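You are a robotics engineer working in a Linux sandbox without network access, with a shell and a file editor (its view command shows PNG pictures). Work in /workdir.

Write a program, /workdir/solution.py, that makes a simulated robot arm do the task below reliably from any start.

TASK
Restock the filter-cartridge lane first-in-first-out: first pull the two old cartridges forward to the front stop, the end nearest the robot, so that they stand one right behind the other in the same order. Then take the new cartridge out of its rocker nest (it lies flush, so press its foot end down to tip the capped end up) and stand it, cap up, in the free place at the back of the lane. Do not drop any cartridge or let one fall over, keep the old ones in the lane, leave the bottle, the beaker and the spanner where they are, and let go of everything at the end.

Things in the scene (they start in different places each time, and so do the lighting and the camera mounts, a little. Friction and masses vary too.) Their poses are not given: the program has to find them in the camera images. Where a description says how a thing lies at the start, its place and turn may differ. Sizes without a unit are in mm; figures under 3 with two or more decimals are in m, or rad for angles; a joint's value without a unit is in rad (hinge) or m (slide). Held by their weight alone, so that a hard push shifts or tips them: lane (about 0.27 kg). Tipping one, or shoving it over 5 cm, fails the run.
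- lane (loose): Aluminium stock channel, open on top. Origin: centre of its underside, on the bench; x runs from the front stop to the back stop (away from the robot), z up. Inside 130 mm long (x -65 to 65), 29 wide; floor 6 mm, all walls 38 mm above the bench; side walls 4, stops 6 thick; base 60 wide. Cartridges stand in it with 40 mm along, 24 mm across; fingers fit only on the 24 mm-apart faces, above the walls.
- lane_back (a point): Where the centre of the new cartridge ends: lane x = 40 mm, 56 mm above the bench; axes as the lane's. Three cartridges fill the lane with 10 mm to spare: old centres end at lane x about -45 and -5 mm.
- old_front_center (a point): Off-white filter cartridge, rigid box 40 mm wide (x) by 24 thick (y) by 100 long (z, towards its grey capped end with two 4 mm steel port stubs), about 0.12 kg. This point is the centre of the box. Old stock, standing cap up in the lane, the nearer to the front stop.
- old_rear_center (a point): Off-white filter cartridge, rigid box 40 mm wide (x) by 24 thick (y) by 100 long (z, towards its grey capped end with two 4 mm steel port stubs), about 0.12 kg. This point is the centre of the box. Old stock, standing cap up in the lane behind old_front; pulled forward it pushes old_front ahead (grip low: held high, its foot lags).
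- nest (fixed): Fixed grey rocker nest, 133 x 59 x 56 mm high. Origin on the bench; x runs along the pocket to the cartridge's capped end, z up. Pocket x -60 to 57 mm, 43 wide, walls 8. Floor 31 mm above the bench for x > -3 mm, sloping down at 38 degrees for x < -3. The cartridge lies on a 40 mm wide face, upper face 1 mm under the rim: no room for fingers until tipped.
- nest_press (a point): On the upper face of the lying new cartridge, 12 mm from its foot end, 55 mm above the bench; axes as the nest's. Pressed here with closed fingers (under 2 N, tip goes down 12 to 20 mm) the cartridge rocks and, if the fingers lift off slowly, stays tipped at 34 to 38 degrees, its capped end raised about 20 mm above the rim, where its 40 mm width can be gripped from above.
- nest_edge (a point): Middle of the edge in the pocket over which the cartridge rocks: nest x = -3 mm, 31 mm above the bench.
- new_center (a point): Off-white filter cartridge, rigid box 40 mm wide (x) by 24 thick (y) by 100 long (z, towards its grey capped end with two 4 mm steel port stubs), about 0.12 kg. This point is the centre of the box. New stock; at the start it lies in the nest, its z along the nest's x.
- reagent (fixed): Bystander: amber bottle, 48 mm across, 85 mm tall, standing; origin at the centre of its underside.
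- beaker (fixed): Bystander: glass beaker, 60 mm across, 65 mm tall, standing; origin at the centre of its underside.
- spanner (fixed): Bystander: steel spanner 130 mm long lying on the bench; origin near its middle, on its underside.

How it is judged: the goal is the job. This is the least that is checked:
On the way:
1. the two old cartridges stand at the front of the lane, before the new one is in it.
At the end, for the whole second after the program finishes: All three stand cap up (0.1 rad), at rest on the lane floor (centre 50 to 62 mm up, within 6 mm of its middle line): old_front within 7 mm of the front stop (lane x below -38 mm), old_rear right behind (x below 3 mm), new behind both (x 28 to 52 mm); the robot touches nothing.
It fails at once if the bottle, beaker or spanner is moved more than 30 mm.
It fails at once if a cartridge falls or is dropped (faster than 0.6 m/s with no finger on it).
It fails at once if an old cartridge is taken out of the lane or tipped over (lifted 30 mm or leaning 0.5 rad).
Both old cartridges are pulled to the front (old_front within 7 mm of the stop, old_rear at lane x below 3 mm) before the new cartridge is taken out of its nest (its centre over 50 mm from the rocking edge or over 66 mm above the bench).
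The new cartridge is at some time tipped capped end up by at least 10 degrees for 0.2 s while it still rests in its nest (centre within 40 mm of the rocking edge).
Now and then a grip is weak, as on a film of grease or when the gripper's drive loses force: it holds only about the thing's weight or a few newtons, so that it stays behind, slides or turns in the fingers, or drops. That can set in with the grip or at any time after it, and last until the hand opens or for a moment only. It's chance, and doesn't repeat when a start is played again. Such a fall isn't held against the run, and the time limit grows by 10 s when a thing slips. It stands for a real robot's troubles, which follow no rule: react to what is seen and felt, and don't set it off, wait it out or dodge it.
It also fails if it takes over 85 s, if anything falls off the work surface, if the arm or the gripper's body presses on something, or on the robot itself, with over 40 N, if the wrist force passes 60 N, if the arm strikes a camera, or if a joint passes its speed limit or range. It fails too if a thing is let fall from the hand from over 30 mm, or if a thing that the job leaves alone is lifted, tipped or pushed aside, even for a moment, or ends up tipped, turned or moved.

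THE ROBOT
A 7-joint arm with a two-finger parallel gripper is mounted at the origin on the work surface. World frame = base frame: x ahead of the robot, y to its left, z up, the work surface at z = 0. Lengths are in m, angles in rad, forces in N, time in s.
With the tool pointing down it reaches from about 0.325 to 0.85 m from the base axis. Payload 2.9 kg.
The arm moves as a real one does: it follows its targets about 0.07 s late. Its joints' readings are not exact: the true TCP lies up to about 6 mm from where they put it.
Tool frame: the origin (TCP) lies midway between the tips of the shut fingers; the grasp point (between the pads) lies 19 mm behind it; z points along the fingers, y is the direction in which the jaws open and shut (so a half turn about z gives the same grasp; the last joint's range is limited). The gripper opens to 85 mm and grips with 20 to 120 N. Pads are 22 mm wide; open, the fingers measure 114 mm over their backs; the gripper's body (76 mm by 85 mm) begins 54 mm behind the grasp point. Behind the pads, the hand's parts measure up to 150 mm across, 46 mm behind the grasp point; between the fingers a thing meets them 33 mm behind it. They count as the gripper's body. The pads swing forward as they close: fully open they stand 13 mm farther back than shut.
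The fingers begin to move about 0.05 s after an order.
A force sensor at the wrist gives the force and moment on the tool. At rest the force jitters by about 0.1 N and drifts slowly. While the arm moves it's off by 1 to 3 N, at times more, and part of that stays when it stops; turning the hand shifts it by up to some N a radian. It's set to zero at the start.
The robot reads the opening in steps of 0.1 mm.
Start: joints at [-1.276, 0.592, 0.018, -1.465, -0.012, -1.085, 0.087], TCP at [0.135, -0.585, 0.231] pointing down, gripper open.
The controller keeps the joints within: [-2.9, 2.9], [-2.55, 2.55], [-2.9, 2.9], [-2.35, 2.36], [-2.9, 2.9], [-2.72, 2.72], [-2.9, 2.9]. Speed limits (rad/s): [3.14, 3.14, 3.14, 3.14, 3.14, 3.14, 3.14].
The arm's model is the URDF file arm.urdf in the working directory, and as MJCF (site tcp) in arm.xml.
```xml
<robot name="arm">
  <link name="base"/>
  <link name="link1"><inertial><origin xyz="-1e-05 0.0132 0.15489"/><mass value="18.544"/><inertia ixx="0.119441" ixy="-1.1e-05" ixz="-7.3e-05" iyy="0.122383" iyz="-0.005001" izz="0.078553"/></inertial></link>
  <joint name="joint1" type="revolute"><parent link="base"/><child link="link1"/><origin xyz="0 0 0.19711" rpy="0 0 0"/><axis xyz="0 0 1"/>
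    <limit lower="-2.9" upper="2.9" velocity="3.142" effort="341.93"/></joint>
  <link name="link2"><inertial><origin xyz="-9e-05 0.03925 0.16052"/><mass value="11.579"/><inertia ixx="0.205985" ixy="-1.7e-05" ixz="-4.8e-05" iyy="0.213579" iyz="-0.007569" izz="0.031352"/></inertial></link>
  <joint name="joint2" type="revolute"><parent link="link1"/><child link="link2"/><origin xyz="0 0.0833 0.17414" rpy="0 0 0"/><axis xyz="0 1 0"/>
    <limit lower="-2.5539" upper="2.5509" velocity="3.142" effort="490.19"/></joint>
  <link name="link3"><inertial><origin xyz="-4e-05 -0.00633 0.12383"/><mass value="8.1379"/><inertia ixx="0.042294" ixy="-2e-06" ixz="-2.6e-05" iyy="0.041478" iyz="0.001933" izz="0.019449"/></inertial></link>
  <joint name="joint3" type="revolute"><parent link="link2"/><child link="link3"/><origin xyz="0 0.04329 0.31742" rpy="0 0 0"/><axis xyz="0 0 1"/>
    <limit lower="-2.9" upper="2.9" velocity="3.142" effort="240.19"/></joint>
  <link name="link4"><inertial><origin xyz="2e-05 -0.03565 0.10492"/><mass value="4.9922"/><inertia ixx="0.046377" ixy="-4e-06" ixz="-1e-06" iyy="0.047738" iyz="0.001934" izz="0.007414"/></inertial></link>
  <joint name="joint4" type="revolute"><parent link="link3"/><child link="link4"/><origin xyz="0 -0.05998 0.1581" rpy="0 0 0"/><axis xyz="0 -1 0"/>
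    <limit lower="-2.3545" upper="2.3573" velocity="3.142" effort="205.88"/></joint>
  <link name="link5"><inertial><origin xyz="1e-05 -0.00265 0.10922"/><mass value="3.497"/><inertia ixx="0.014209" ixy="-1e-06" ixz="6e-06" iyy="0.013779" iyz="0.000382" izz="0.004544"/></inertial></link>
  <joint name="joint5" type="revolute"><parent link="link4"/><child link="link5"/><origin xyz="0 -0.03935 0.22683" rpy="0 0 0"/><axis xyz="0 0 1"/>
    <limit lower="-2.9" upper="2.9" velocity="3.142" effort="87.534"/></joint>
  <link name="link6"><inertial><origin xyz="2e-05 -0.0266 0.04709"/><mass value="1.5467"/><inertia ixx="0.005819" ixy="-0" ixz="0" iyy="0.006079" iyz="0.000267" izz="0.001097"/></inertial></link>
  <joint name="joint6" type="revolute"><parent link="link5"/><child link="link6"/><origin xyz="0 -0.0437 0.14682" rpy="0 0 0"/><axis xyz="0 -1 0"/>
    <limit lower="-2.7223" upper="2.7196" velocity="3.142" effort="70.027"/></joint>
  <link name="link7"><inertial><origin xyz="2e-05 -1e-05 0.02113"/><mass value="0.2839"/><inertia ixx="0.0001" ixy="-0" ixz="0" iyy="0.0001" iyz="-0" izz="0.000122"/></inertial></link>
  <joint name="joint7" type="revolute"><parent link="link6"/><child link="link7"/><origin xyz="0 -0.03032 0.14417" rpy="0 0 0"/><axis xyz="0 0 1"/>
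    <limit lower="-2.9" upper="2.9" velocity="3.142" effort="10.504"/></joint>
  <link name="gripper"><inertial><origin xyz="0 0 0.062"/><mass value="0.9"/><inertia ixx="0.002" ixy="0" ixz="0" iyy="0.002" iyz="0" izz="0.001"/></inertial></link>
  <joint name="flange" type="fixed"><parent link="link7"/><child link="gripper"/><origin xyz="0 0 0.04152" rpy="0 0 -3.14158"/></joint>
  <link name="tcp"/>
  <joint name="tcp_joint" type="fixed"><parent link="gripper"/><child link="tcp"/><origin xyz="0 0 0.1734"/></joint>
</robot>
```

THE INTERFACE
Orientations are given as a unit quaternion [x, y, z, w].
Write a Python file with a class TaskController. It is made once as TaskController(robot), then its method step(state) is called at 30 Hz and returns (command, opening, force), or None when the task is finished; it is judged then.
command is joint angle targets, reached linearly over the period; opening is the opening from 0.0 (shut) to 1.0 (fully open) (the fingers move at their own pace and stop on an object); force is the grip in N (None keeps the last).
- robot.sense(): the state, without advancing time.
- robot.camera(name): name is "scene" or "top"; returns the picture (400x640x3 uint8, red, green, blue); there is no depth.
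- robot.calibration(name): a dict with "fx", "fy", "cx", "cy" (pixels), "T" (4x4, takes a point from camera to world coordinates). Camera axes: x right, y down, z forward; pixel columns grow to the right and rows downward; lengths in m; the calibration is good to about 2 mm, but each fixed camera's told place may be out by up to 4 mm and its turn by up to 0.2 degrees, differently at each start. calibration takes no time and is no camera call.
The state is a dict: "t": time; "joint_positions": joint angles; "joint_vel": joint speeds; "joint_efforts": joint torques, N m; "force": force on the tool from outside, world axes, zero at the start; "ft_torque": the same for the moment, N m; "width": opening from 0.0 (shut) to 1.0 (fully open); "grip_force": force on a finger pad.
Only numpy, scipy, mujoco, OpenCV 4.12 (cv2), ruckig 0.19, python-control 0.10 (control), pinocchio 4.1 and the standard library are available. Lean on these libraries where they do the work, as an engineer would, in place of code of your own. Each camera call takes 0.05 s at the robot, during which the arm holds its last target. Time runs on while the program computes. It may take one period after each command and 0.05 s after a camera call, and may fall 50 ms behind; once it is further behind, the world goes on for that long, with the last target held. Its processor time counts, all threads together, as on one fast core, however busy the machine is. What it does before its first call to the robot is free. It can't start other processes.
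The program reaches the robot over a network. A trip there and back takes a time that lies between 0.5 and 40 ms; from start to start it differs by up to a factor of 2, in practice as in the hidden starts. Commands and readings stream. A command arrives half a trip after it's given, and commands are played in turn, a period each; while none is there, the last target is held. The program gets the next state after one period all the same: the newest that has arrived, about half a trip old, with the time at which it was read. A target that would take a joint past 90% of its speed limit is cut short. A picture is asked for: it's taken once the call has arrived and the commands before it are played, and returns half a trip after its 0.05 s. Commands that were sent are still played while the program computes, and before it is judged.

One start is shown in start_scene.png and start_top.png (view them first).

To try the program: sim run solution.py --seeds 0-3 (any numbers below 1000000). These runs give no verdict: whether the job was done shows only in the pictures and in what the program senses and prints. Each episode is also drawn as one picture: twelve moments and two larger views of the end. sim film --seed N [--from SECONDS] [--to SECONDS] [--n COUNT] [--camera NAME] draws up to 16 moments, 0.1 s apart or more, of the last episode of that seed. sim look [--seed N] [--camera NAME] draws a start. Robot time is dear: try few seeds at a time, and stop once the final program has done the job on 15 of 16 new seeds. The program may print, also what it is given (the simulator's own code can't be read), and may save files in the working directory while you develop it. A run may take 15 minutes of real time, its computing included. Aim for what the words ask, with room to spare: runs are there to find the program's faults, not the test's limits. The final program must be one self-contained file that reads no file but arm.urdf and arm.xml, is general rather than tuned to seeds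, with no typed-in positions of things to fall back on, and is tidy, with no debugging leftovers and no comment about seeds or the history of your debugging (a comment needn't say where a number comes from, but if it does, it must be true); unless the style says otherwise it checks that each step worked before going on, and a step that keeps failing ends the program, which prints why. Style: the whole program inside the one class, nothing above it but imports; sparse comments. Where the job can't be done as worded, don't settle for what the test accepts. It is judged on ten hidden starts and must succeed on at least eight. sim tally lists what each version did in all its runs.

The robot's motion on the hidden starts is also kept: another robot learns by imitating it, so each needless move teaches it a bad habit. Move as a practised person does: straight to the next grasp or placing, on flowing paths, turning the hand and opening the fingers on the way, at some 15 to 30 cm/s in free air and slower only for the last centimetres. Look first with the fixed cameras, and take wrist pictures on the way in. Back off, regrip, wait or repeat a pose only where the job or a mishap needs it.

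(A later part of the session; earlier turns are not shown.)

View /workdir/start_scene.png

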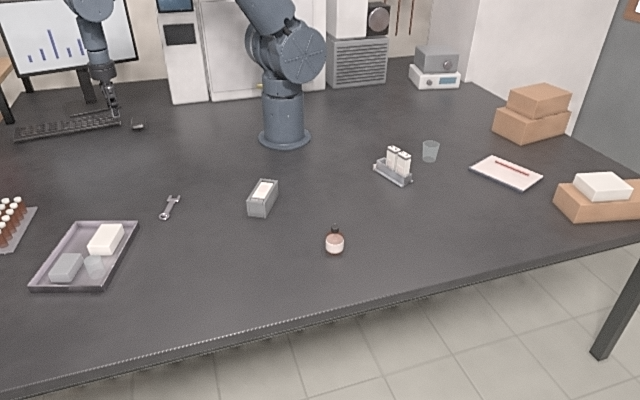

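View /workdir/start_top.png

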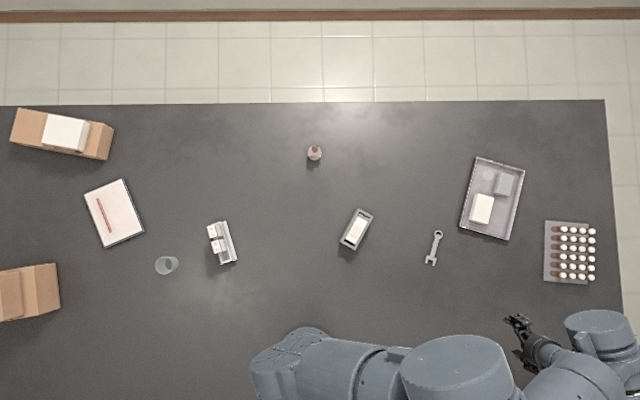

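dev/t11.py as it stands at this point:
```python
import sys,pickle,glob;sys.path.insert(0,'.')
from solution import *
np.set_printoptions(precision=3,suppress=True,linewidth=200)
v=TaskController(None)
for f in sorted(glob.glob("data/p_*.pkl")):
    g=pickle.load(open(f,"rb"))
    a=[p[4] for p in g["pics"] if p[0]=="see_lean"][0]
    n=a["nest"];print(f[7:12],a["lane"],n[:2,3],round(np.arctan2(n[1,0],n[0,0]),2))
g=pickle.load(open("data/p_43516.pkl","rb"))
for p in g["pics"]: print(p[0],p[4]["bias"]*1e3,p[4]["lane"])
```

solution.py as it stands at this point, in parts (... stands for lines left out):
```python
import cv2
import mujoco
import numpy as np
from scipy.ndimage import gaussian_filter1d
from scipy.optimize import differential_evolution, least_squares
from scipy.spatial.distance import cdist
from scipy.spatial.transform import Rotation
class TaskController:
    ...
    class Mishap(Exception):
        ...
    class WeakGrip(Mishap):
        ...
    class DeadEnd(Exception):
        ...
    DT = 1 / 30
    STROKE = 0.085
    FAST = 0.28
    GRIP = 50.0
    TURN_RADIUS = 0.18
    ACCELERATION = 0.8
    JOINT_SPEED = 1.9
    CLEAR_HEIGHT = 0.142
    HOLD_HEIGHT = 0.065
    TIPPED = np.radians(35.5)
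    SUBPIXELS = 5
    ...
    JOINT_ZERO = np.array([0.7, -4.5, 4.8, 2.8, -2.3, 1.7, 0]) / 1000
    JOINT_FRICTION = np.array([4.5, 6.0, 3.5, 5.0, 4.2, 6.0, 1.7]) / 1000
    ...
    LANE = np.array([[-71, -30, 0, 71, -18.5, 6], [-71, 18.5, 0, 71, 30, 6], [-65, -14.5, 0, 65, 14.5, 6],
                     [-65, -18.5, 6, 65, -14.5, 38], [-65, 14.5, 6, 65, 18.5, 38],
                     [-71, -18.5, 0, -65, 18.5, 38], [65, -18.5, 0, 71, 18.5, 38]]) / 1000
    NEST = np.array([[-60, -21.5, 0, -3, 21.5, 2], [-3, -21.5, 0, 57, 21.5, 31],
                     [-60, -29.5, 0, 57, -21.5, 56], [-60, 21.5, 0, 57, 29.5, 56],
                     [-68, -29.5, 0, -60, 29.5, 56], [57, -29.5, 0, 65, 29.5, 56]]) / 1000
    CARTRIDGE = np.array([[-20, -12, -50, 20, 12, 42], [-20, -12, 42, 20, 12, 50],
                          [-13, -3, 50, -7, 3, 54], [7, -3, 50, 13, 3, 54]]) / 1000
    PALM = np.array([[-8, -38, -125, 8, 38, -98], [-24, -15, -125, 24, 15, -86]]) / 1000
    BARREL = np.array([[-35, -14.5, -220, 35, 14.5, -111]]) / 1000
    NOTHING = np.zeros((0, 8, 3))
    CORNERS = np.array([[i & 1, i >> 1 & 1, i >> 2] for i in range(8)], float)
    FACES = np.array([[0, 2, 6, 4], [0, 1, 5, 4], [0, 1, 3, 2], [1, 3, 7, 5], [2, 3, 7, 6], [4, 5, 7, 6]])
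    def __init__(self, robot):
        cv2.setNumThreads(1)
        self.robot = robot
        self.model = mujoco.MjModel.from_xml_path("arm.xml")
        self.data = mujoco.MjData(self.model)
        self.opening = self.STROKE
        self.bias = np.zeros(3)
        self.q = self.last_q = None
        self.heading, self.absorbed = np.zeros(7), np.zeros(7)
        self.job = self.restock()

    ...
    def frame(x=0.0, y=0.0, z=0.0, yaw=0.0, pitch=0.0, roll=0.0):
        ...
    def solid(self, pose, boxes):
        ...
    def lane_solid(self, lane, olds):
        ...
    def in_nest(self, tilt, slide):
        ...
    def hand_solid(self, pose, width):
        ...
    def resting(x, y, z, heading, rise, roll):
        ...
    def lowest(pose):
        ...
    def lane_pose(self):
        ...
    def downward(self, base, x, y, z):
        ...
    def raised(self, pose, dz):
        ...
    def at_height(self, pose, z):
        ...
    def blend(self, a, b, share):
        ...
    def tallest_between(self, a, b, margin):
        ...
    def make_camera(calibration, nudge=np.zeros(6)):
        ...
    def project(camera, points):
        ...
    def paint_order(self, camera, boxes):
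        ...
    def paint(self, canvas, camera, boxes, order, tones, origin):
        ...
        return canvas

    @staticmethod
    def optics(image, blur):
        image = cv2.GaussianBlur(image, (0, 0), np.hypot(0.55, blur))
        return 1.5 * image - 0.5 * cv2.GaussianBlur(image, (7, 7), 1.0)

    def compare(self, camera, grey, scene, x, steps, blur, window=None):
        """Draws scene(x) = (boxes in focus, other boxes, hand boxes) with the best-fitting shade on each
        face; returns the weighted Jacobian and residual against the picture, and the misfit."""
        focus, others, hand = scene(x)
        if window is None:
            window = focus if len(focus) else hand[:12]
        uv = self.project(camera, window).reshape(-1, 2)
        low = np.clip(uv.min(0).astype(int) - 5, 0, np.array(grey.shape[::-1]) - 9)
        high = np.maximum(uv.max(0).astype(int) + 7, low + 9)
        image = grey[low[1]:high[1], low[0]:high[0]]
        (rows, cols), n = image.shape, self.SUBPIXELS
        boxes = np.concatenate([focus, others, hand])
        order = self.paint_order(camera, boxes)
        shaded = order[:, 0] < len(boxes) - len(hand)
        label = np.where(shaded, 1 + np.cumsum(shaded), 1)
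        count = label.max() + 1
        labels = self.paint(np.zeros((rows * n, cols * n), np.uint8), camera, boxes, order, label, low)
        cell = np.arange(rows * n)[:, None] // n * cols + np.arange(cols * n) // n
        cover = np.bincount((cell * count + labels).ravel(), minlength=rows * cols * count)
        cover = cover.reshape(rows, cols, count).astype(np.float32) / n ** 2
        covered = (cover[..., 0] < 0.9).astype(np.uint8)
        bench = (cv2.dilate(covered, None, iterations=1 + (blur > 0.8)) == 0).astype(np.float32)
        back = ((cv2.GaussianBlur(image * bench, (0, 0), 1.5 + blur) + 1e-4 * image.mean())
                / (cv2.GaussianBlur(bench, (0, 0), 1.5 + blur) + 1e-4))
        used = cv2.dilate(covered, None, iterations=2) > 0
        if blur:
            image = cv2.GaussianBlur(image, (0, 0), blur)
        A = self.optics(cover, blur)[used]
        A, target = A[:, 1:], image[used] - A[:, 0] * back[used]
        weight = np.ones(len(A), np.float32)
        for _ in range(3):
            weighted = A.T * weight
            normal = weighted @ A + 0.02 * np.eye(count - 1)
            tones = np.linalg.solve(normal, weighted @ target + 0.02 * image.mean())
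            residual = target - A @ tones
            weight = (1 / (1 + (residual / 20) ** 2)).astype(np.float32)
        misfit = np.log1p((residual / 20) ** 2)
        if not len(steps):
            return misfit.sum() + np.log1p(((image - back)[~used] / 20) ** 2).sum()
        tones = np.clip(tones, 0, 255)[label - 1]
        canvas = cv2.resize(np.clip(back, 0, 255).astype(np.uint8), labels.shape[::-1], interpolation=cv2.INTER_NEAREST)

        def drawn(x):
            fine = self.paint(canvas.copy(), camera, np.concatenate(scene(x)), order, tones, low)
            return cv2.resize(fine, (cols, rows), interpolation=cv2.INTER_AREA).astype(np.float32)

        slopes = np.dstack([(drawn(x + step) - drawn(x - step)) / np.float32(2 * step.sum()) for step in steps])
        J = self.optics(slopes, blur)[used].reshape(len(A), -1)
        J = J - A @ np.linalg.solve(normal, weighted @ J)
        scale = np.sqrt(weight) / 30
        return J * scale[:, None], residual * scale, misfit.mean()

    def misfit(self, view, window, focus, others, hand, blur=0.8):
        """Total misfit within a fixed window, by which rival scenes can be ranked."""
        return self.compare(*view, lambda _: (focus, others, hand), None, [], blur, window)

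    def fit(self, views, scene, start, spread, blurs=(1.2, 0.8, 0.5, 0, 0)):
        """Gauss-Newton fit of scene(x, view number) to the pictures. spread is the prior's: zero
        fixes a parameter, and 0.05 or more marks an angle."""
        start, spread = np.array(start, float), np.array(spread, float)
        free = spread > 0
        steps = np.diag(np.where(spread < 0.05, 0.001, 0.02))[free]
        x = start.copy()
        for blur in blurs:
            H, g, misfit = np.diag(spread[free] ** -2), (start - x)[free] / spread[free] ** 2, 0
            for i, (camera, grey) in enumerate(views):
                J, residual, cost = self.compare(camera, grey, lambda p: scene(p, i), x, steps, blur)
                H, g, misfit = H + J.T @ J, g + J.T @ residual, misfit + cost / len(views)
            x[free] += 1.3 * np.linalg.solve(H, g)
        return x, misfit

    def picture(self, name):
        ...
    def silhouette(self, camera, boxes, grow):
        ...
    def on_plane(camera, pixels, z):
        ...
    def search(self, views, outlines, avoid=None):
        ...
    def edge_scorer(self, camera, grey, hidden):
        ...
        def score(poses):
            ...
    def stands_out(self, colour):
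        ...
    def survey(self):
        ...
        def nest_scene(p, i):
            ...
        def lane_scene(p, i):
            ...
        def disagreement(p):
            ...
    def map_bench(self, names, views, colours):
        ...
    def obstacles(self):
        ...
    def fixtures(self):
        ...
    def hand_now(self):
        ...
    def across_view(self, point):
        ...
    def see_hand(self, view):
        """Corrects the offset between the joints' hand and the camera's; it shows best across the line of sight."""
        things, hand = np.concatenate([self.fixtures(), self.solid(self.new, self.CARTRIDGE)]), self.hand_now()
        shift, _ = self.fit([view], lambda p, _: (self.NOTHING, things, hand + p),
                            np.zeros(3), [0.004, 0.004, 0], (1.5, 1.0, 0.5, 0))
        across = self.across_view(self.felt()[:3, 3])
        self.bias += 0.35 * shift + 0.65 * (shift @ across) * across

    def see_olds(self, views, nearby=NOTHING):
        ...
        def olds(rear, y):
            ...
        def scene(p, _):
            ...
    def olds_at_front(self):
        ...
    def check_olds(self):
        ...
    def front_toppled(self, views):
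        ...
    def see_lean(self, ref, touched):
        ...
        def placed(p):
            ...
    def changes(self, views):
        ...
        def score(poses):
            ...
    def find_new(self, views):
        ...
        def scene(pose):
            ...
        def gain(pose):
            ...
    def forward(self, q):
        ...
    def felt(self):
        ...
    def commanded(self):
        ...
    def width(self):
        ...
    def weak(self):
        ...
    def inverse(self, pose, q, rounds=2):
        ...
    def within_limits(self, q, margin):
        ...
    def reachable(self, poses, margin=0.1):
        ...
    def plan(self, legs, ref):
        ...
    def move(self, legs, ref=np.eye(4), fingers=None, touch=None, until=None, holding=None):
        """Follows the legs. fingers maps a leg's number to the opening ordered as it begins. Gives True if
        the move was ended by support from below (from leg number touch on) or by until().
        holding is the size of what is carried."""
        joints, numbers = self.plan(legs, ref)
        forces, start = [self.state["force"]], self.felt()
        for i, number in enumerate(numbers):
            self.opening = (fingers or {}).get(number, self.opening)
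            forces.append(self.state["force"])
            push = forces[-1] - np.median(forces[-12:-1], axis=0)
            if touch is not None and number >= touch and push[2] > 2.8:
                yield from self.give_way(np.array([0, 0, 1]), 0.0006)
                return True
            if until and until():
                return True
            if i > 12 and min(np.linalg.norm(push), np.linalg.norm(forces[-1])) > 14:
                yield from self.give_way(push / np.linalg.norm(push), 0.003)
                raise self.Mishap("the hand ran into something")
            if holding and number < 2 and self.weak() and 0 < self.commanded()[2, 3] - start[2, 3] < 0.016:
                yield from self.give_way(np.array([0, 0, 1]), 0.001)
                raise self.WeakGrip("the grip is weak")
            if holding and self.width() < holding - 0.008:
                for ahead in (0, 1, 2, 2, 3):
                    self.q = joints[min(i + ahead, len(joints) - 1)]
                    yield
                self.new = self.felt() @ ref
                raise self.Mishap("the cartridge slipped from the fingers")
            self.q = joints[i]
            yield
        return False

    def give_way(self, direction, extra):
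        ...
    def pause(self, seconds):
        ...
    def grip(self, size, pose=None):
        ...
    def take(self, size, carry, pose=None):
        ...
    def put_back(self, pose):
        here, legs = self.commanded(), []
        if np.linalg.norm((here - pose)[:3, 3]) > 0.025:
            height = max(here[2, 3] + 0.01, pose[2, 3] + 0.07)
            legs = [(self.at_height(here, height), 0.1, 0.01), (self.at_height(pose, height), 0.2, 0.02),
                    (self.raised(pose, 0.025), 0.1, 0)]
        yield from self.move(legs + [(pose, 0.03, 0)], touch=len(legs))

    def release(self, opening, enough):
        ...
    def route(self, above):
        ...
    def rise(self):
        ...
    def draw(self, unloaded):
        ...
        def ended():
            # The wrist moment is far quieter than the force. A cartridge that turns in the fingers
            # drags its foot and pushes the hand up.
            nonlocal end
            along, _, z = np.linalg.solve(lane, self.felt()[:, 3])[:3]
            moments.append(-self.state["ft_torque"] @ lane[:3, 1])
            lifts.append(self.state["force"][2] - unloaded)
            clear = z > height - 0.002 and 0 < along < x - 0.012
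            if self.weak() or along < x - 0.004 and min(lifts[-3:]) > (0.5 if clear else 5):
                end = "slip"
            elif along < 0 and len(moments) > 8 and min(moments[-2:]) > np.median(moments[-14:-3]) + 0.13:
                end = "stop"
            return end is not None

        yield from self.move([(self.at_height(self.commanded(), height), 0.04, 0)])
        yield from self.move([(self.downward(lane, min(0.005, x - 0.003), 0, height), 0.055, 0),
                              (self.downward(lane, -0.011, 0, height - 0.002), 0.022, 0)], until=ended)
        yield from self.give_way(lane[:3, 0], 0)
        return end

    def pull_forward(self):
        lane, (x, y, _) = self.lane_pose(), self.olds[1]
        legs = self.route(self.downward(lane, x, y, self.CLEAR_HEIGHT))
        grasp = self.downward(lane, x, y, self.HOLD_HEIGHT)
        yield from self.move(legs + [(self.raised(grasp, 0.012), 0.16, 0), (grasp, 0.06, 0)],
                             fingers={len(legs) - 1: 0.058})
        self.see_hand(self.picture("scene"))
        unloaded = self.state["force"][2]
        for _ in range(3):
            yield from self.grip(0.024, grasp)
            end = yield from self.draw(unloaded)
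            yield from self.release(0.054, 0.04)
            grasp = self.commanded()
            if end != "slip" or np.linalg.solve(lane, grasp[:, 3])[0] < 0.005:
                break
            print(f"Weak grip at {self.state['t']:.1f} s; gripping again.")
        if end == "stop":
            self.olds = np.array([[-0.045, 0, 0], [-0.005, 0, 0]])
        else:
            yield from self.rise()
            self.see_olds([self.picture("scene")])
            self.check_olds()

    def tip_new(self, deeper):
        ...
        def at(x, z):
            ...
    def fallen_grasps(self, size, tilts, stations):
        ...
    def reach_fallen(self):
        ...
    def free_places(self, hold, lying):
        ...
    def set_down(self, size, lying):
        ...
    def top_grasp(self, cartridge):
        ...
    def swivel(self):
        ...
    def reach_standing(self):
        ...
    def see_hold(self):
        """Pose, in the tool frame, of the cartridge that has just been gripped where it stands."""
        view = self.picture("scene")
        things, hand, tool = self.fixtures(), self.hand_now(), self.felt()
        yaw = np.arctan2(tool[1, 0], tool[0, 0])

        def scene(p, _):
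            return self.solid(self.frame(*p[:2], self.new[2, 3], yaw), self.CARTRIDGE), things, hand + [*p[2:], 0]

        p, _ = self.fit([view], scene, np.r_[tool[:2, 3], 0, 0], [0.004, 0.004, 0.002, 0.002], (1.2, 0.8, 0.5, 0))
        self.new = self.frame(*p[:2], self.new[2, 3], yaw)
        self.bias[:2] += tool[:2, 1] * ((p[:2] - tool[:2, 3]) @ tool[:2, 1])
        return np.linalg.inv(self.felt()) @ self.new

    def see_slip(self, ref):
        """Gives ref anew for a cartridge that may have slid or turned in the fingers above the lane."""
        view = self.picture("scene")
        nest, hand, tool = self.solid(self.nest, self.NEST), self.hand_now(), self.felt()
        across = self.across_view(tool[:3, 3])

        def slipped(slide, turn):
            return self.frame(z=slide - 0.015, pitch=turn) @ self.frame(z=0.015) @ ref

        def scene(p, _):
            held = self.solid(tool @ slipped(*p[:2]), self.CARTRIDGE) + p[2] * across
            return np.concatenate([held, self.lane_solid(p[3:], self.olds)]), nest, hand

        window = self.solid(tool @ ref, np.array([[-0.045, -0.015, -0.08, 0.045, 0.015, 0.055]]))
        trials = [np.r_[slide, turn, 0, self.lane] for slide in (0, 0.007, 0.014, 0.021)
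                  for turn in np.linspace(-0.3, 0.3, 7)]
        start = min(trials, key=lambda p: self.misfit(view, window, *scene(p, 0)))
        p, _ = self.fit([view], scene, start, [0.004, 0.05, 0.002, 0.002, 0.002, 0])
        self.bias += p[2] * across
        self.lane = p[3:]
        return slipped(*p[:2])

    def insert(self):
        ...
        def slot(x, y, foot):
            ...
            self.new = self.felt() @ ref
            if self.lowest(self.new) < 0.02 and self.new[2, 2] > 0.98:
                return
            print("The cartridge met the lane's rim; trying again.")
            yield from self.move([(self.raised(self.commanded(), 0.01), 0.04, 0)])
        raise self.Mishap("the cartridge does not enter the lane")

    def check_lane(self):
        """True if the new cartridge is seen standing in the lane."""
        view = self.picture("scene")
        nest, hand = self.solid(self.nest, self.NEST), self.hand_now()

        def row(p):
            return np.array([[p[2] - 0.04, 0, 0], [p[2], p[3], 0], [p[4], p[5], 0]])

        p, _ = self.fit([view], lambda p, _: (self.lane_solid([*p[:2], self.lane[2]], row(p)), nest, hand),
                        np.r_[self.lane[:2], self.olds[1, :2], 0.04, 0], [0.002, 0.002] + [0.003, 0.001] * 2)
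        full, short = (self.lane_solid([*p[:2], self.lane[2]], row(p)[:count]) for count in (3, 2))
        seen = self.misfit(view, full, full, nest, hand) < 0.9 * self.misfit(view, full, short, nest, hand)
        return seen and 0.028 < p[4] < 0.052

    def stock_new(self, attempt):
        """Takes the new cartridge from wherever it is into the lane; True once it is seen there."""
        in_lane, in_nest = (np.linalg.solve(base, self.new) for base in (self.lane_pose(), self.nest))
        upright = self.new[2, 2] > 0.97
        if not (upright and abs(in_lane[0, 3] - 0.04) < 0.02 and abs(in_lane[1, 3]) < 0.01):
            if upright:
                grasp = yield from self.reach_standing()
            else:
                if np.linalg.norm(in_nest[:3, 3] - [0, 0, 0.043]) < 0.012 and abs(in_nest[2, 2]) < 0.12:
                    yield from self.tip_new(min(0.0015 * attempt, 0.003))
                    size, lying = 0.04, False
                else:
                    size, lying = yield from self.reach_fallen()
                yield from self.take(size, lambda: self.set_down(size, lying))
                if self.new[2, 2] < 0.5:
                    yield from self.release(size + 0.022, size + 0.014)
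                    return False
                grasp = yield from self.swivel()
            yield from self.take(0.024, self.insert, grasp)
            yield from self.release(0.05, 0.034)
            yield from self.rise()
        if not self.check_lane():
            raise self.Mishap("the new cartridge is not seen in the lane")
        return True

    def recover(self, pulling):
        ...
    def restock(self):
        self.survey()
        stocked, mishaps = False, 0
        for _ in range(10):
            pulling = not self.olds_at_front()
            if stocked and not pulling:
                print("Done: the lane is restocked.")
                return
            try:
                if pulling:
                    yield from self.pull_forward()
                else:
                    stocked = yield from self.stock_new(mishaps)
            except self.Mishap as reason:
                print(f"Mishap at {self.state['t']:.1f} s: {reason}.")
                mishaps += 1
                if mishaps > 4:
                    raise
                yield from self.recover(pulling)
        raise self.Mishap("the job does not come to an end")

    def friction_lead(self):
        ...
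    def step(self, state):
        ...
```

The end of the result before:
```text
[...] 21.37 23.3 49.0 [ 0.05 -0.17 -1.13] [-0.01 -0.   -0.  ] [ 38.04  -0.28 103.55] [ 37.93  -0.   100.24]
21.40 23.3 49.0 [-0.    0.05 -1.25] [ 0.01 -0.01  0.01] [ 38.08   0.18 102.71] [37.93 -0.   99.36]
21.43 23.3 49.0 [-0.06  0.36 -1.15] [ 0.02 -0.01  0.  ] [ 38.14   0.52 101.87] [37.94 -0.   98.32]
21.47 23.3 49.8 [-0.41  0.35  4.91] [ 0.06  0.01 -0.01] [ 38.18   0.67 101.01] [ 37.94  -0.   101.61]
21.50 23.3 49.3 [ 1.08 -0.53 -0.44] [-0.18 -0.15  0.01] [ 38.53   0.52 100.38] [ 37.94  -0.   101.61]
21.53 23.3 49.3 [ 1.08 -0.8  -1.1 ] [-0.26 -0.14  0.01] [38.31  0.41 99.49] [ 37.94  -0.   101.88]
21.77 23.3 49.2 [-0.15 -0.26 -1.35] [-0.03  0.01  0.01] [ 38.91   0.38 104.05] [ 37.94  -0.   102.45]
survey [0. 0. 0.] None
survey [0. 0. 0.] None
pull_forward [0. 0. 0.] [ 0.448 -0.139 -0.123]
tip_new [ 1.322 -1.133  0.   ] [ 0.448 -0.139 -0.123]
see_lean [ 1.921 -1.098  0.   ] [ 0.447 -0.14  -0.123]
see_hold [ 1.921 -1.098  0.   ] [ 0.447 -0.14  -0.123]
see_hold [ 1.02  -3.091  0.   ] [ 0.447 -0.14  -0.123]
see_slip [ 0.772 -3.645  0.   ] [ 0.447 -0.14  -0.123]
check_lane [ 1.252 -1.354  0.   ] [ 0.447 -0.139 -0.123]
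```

```bash
cd /workdir && cat > /tmp/e.py <<'E'
exec(open('dev/ed.py').read())
rep('''                yield from self.give_way(np.array([0, 0, 1]), 0.001)
                raise self.WeakGrip''','''                yield from self.pause(0.1)
                raise self.WeakGrip''')
rep('''                    (self.raised(pose, 0.025), 0.1, 0)]
        yield from self.move(legs + [(pose, 0.03, 0)], touch=len(legs))''','''                    (self.raised(pose, 0.02), 0.1, 0)]
        yield from self.move(legs + [(pose, 0.012, 0)], touch=len(legs))''')
rep("np.median(moments[-14:-3]) + 0.13","np.median(moments[-14:-3]) + 0.16")
save()
E
python /tmp/e.py; cat > dev/t13.py <<'E'
import sys,pickle,glob;sys.path.insert(0,'.')
from solution import *
np.set_printoptions(precision=1,suppress=True,linewidth=200)
v=TaskController(None)
for f in sorted(glob.glob("data/p_*.pkl")):
    g=pickle.load(open(f,"rb"));out=[]
    for who,name,col,st,a in g["pics"]:
        if who not in("pull_forward","see_hold","see_slip","check_lane"): continue
        for k,x in a.items(): setattr(v,k,copy:=x.copy() if hasattr(x,"copy") else x)
        v.state=st;v.colour=col;Y=v.lane_pose()[:3,1]
        view=(v.cameras[name],cv2.cvtColor(col,cv2.COLOR_RGB2GRAY).astype(np.float32))
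        things,hand,tool=v.fixtures(),v.hand_now(),v.felt();b=v.bias@Y
        if who=="check_lane": things=np.concatenate([things,v.solid(v.lane_pose()@v.frame(.04,0,.056),v.CARTRIDGE)])
        if who in("pull_forward","check_lane"):
            p,_=v.fit([view],lambda p,_:(v.NOTHING,things,hand+p),np.zeros(3),[.004,.004,0],(1.5,1,.5,0,0))
            ac=v.across_view(tool[:3,3]);out.append(f"{who[:4]} prior {b*1e3:.1f} hand {(b+p@Y)*1e3:.1f}")
        else:
            yaw=np.arctan2(tool[1,0],tool[0,0]);z=v.new[2,3]
            p,_=v.fit([view],lambda p,_:(v.solid(v.frame(*p[:2],z,yaw),v.CARTRIDGE),things,hand+[*p[2:],0]),np.r_[tool[:2,3],0,0],[.004,.004,.002,.002],(1.2,.8,.5,0))
            ty=tool[:3,1];tx=tool[:3,0];sg=np.sign(ty@Y)
            C=v.solid(v.frame(*tool[:2,3],z,yaw),v.CARTRIDGE)
            win=np.concatenate([C,hand[:12]]);oc=v.compare
            v.compare=lambda *a:oc(*a,win)
            r,_=v.fit([view],lambda p,_:(C+p[0]*ty+p[1]*tx,things,hand+p[0]*ty+p[2]*tx),np.zeros(3),[.003,.004,.002],(1.2,.8,.5,0))
            del v.compare
            out.append(f"| {who[4:]} prior {b*1e3:.1f} cart {(b+sg*(p[:2]-tool[:2,3])@ty[:2])*1e3:.1f} (x {(p[:2]-tool[:2,3])@tx[:2]*1e3:.1f}) tied {(b+sg*r[0])*1e3:.1f} (x {r[1]*1e3:.1f} {r[2]*1e3:.1f})")
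    print(f[7:12],"ang %.2f"%np.arccos(abs(v.across_view(tool[:3,3])@Y)),*out,sep="  ")
E
python dev/t13.py
```

```text
42434  ang 0.35  pull prior 0.0 hand -4.6  | hold prior -3.7 cart -2.3 (x 2.3) tied -2.6 (x 2.9 -1.2)  chec prior -2.3 hand -3.5
42704  ang 0.77  pull prior 0.0 hand 2.5  | hold prior 0.4 cart 0.6 (x 4.5) tied 1.6 (x 4.1 -0.9)  | hold prior 2.5 cart 2.3 (x 2.3) tied 4.6 (x 0.4 -1.6)  chec prior 2.5 hand 3.4
42769  ang 0.08  pull prior 0.0 hand -3.3  | hold prior -3.2 cart -4.0 (x 3.1) tied -3.8 (x 3.2 -0.9)  chec prior -4.0 hand -3.1
43516  ang 0.08  pull prior 0.0 hand -1.3  | hold prior -0.9 cart -3.0 (x 1.4) tied -1.8 (x 2.6 0.4)  | hold prior -2.9 cart -3.5 (x 0.6) tied -2.0 (x 2.8 0.0)  | slip prior -3.5 cart -1.5 (x 3.6) tied -1.3 (x 3.6 1.9)  chec prior -1.2 hand -0.7
43596  ang 0.26  pull prior 0.0 hand -2.2  | hold prior -4.4 cart -1.5 (x 1.7) tied -2.2 (x 1.3 -1.2)  | hold prior -1.5 cart -1.7 (x 0.5) tied -2.3 (x 1.1 -1.1)  | hold prior -1.7 cart -1.1 (x -0.2) tied -2.3 (x -0.6 -1.3)  chec prior -1.1 hand -1.3
43672  ang 0.00  pull prior 0.0 hand -1.3  | hold prior -1.0 cart 0.5 (x 2.0) tied -0.8 (x 2.2 1.3)  chec prior 0.5 hand -1.0
44207  ang 0.01  pull prior 0.0 hand -2.9  | hold prior -1.5 cart -1.3 (x -2.3) tied -2.0 (x -2.3 1.5)  chec prior -1.3 hand -2.8
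44998  ang 0.59  pull prior 0.0 hand -4.6  pull prior -4.1 hand -2.9  pull prior -4.1 hand -4.4  | hold prior -4.2 cart -2.3 (x 1.5) tied -3.0 (x 2.9 -1.5)  | hold prior -4.0 cart -2.7 (x 0.5) tied -3.5 (x 1.8 -0.9)  chec prior -2.7 hand -2.5
45303  ang 0.08  pull prior 0.0 hand -4.3  pull prior -4.1 hand -4.5  pull prior -4.1 hand -4.6  | hold prior -2.2 cart -3.9 (x 0.9) tied -4.4 (x 0.7 -0.5)  chec prior -3.9 hand -4.8
45800  ang 0.49  pull prior 0.0 hand -3.8  | hold prior -2.2 cart -3.7 (x 1.5) tied -3.3 (x 0.8 2.5)  chec prior -3.7 hand -3.3
46401  ang 0.22  pull prior 0.0 hand -3.7  pull prior -3.4 hand -3.1  pull prior -3.4 hand -3.9  | hold prior -3.5 cart -3.7 (x 4.4) tied -3.9 (x 4.5 0.9)  chec prior -3.7 hand -4.0
```

```bash
cd /workdir && cat > /tmp/e.py <<'E'
exec(open('dev/ed.py').read())
cut('''        things, hand, tool = self.fixtures(), self.hand_now(), self.felt()
        yaw =''','''    def see_slip''','''        self.bias = self.bias_at_lane.copy()
        things, hand, tool = self.fixtures(), self.hand_now(), self.felt()
        standing = self.frame(*tool[:2, 3], self.new[2, 3], np.arctan2(tool[1, 0], tool[0, 0]))
        held, (along, across) = self.solid(standing, self.CARTRIDGE), standing[:3, :2].T

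        def scene(p, _):
            return held + p[0] * across + p[1] * along, things, hand + p[0] * across + p[2] * along

        p, _ = self.fit([view], scene, np.zeros(3), [0.003, 0.004, 0.002], (1.2, 0.8, 0.5, 0),
                        np.concatenate([held, hand[:12]]))
        self.bias += 0.6 * p[0] * across
        self.new = standing @ self.frame(p[1], 0.6 * p[0])
        return np.linalg.inv(self.felt()) @ self.new

''')
rep('''        if window is None:
            window = focus if len(focus) else hand[:12]
        uv = self.project(camera, window).reshape(-1, 2)
''','''        uv = self.project(camera, focus if window is None else window).reshape(-1, 2)
''')
rep("blur, window=None):","blur, window):")
rep("blurs=(1.2, 0.8, 0.5, 0, 0)):","blurs=(1.2, 0.8, 0.5, 0, 0), window=None):")
rep("x, steps, blur)\n                H, g","x, steps, blur, window)\n                H, g")
rep("[0.004, 0.004, 0], (1.5, 1.0, 0.5, 0))","[0.004, 0.004, 0], (1.5, 1.0, 0.5, 0), hand[:12])")
rep('''        unloaded = self.state["force"][2]
''','''        self.bias_at_lane, unloaded = self.bias.copy(), self.state["force"][2]
''')
rep("self.bias = np.zeros(3)","self.bias, self.bias_at_lane = np.zeros(3), np.zeros(3)")
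save()
E
python /tmp/e.py; awk 'length>120{print NR}' solution.py; sim run dev/wrap.py --seeds 102,104,105,106
```

```text
seed 102: ran (23.64 s, 0.47 s of it while the program computed)
  peaks (forces smoothed over 0.04 s; joint_speed as a share of its limit): {'wrist_N': 6.98, 'joint_speed': 0.6}
  printed:
    tag 43516
    bias 3.7 [ 1.326 -1.129  0.   ]
    bias 8.7 [ 1.901 -1.05   0.   ]
    olds 8.7 [-4.375  0.323  0.   ] [ 0.447 -0.139 -0.123]
    limit 0.1 [ 0.509  0.952 -0.026 -1.859 -0.8   -1.135  2.806] [ 0.509  0.952 -0.026 -1.859 -0.8   -1.135  2.806]
    limit 0.1 [ 0.41   1.071  0.007 -1.578 -0.596 -1.356  2.814] [ 0.41   1.071  0.007 -1.578 -0.596 -1.356  2.814]
    limit 0.1 [ 0.569  0.781 -0.075 -2.149 -1.088 -0.926  2.815] [ 0.569  0.781 -0.075 -2.149 -1.088 -0.926  2.815]
    limit 0.1 [ 0.307  1.092  0.027 -1.386 -0.452 -1.542  2.801] [ 0.307  1.092  0.027 -1.386 -0.452 -1.542  2.801]
    limit 0.1 [ 0.42   0.515 -0.117 -2.299 -1.266 -0.484  2.277] [ 0.42   0.515 -0.117 -2.299 -1.266 -0.484  2.277]
    Done: the lane is restocked.
seed 104: ran (23.84 s, 0.49 s of it while the program computed)
  peaks (forces smoothed over 0.04 s; joint_speed as a share of its limit): {'wrist_N': 13.41, 'joint_speed': 0.6}
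  printed:
    tag 46016
    bias 3.8 [-0.018 -1.458  0.   ]
    bias 9.5 [ 0.969 -1.59   0.   ]
    olds 9.5 [-4.365 -0.159  0.   ] [ 0.52  -0.182 -0.224]
    Done: the lane is restocked.
seed 105: ran (23.71 s, 0.5 s of it while the program computed)
  peaks (forces smoothed over 0.04 s; joint_speed as a share of its limit): {'wrist_N': 15.93, 'joint_speed': 0.6}
  printed:
    tag 43110
    bias 4.0 [ 0.598 -2.015  0.   ]
    bias 9.4 [ 0.844 -1.877  0.   ]
    olds 9.4 [-5.003  2.157  0.   ] [ 0.603 -0.207  0.001]
    Done: the lane is restocked.
seed 106: ran (25.08 s, 0.49 s of it while the program computed)
  peaks (forces smoothed over 0.04 s; joint_speed as a share of its limit): {'wrist_N': 14.68, 'joint_speed': 0.6}
  printed:
    tag 43386
    bias 5.0 [-2.194 -3.564  0.   ]
    bias 10.7 [-2.523 -4.202  0.   ]
    olds 10.7 [-3.522 -1.432  0.   ] [ 0.512  0.242 -0.023]
    Done: the lane is restocked.
seed 102 drawn, picture: /workdir/pics/film_61_102.png
seed 104 drawn, picture: /workdir/pics/film_61_104.png
seed 105 drawn, picture: /workdir/pics/film_61_105.png
seed 106 drawn, picture: /workdir/pics/film_61_106.png
4 run
```

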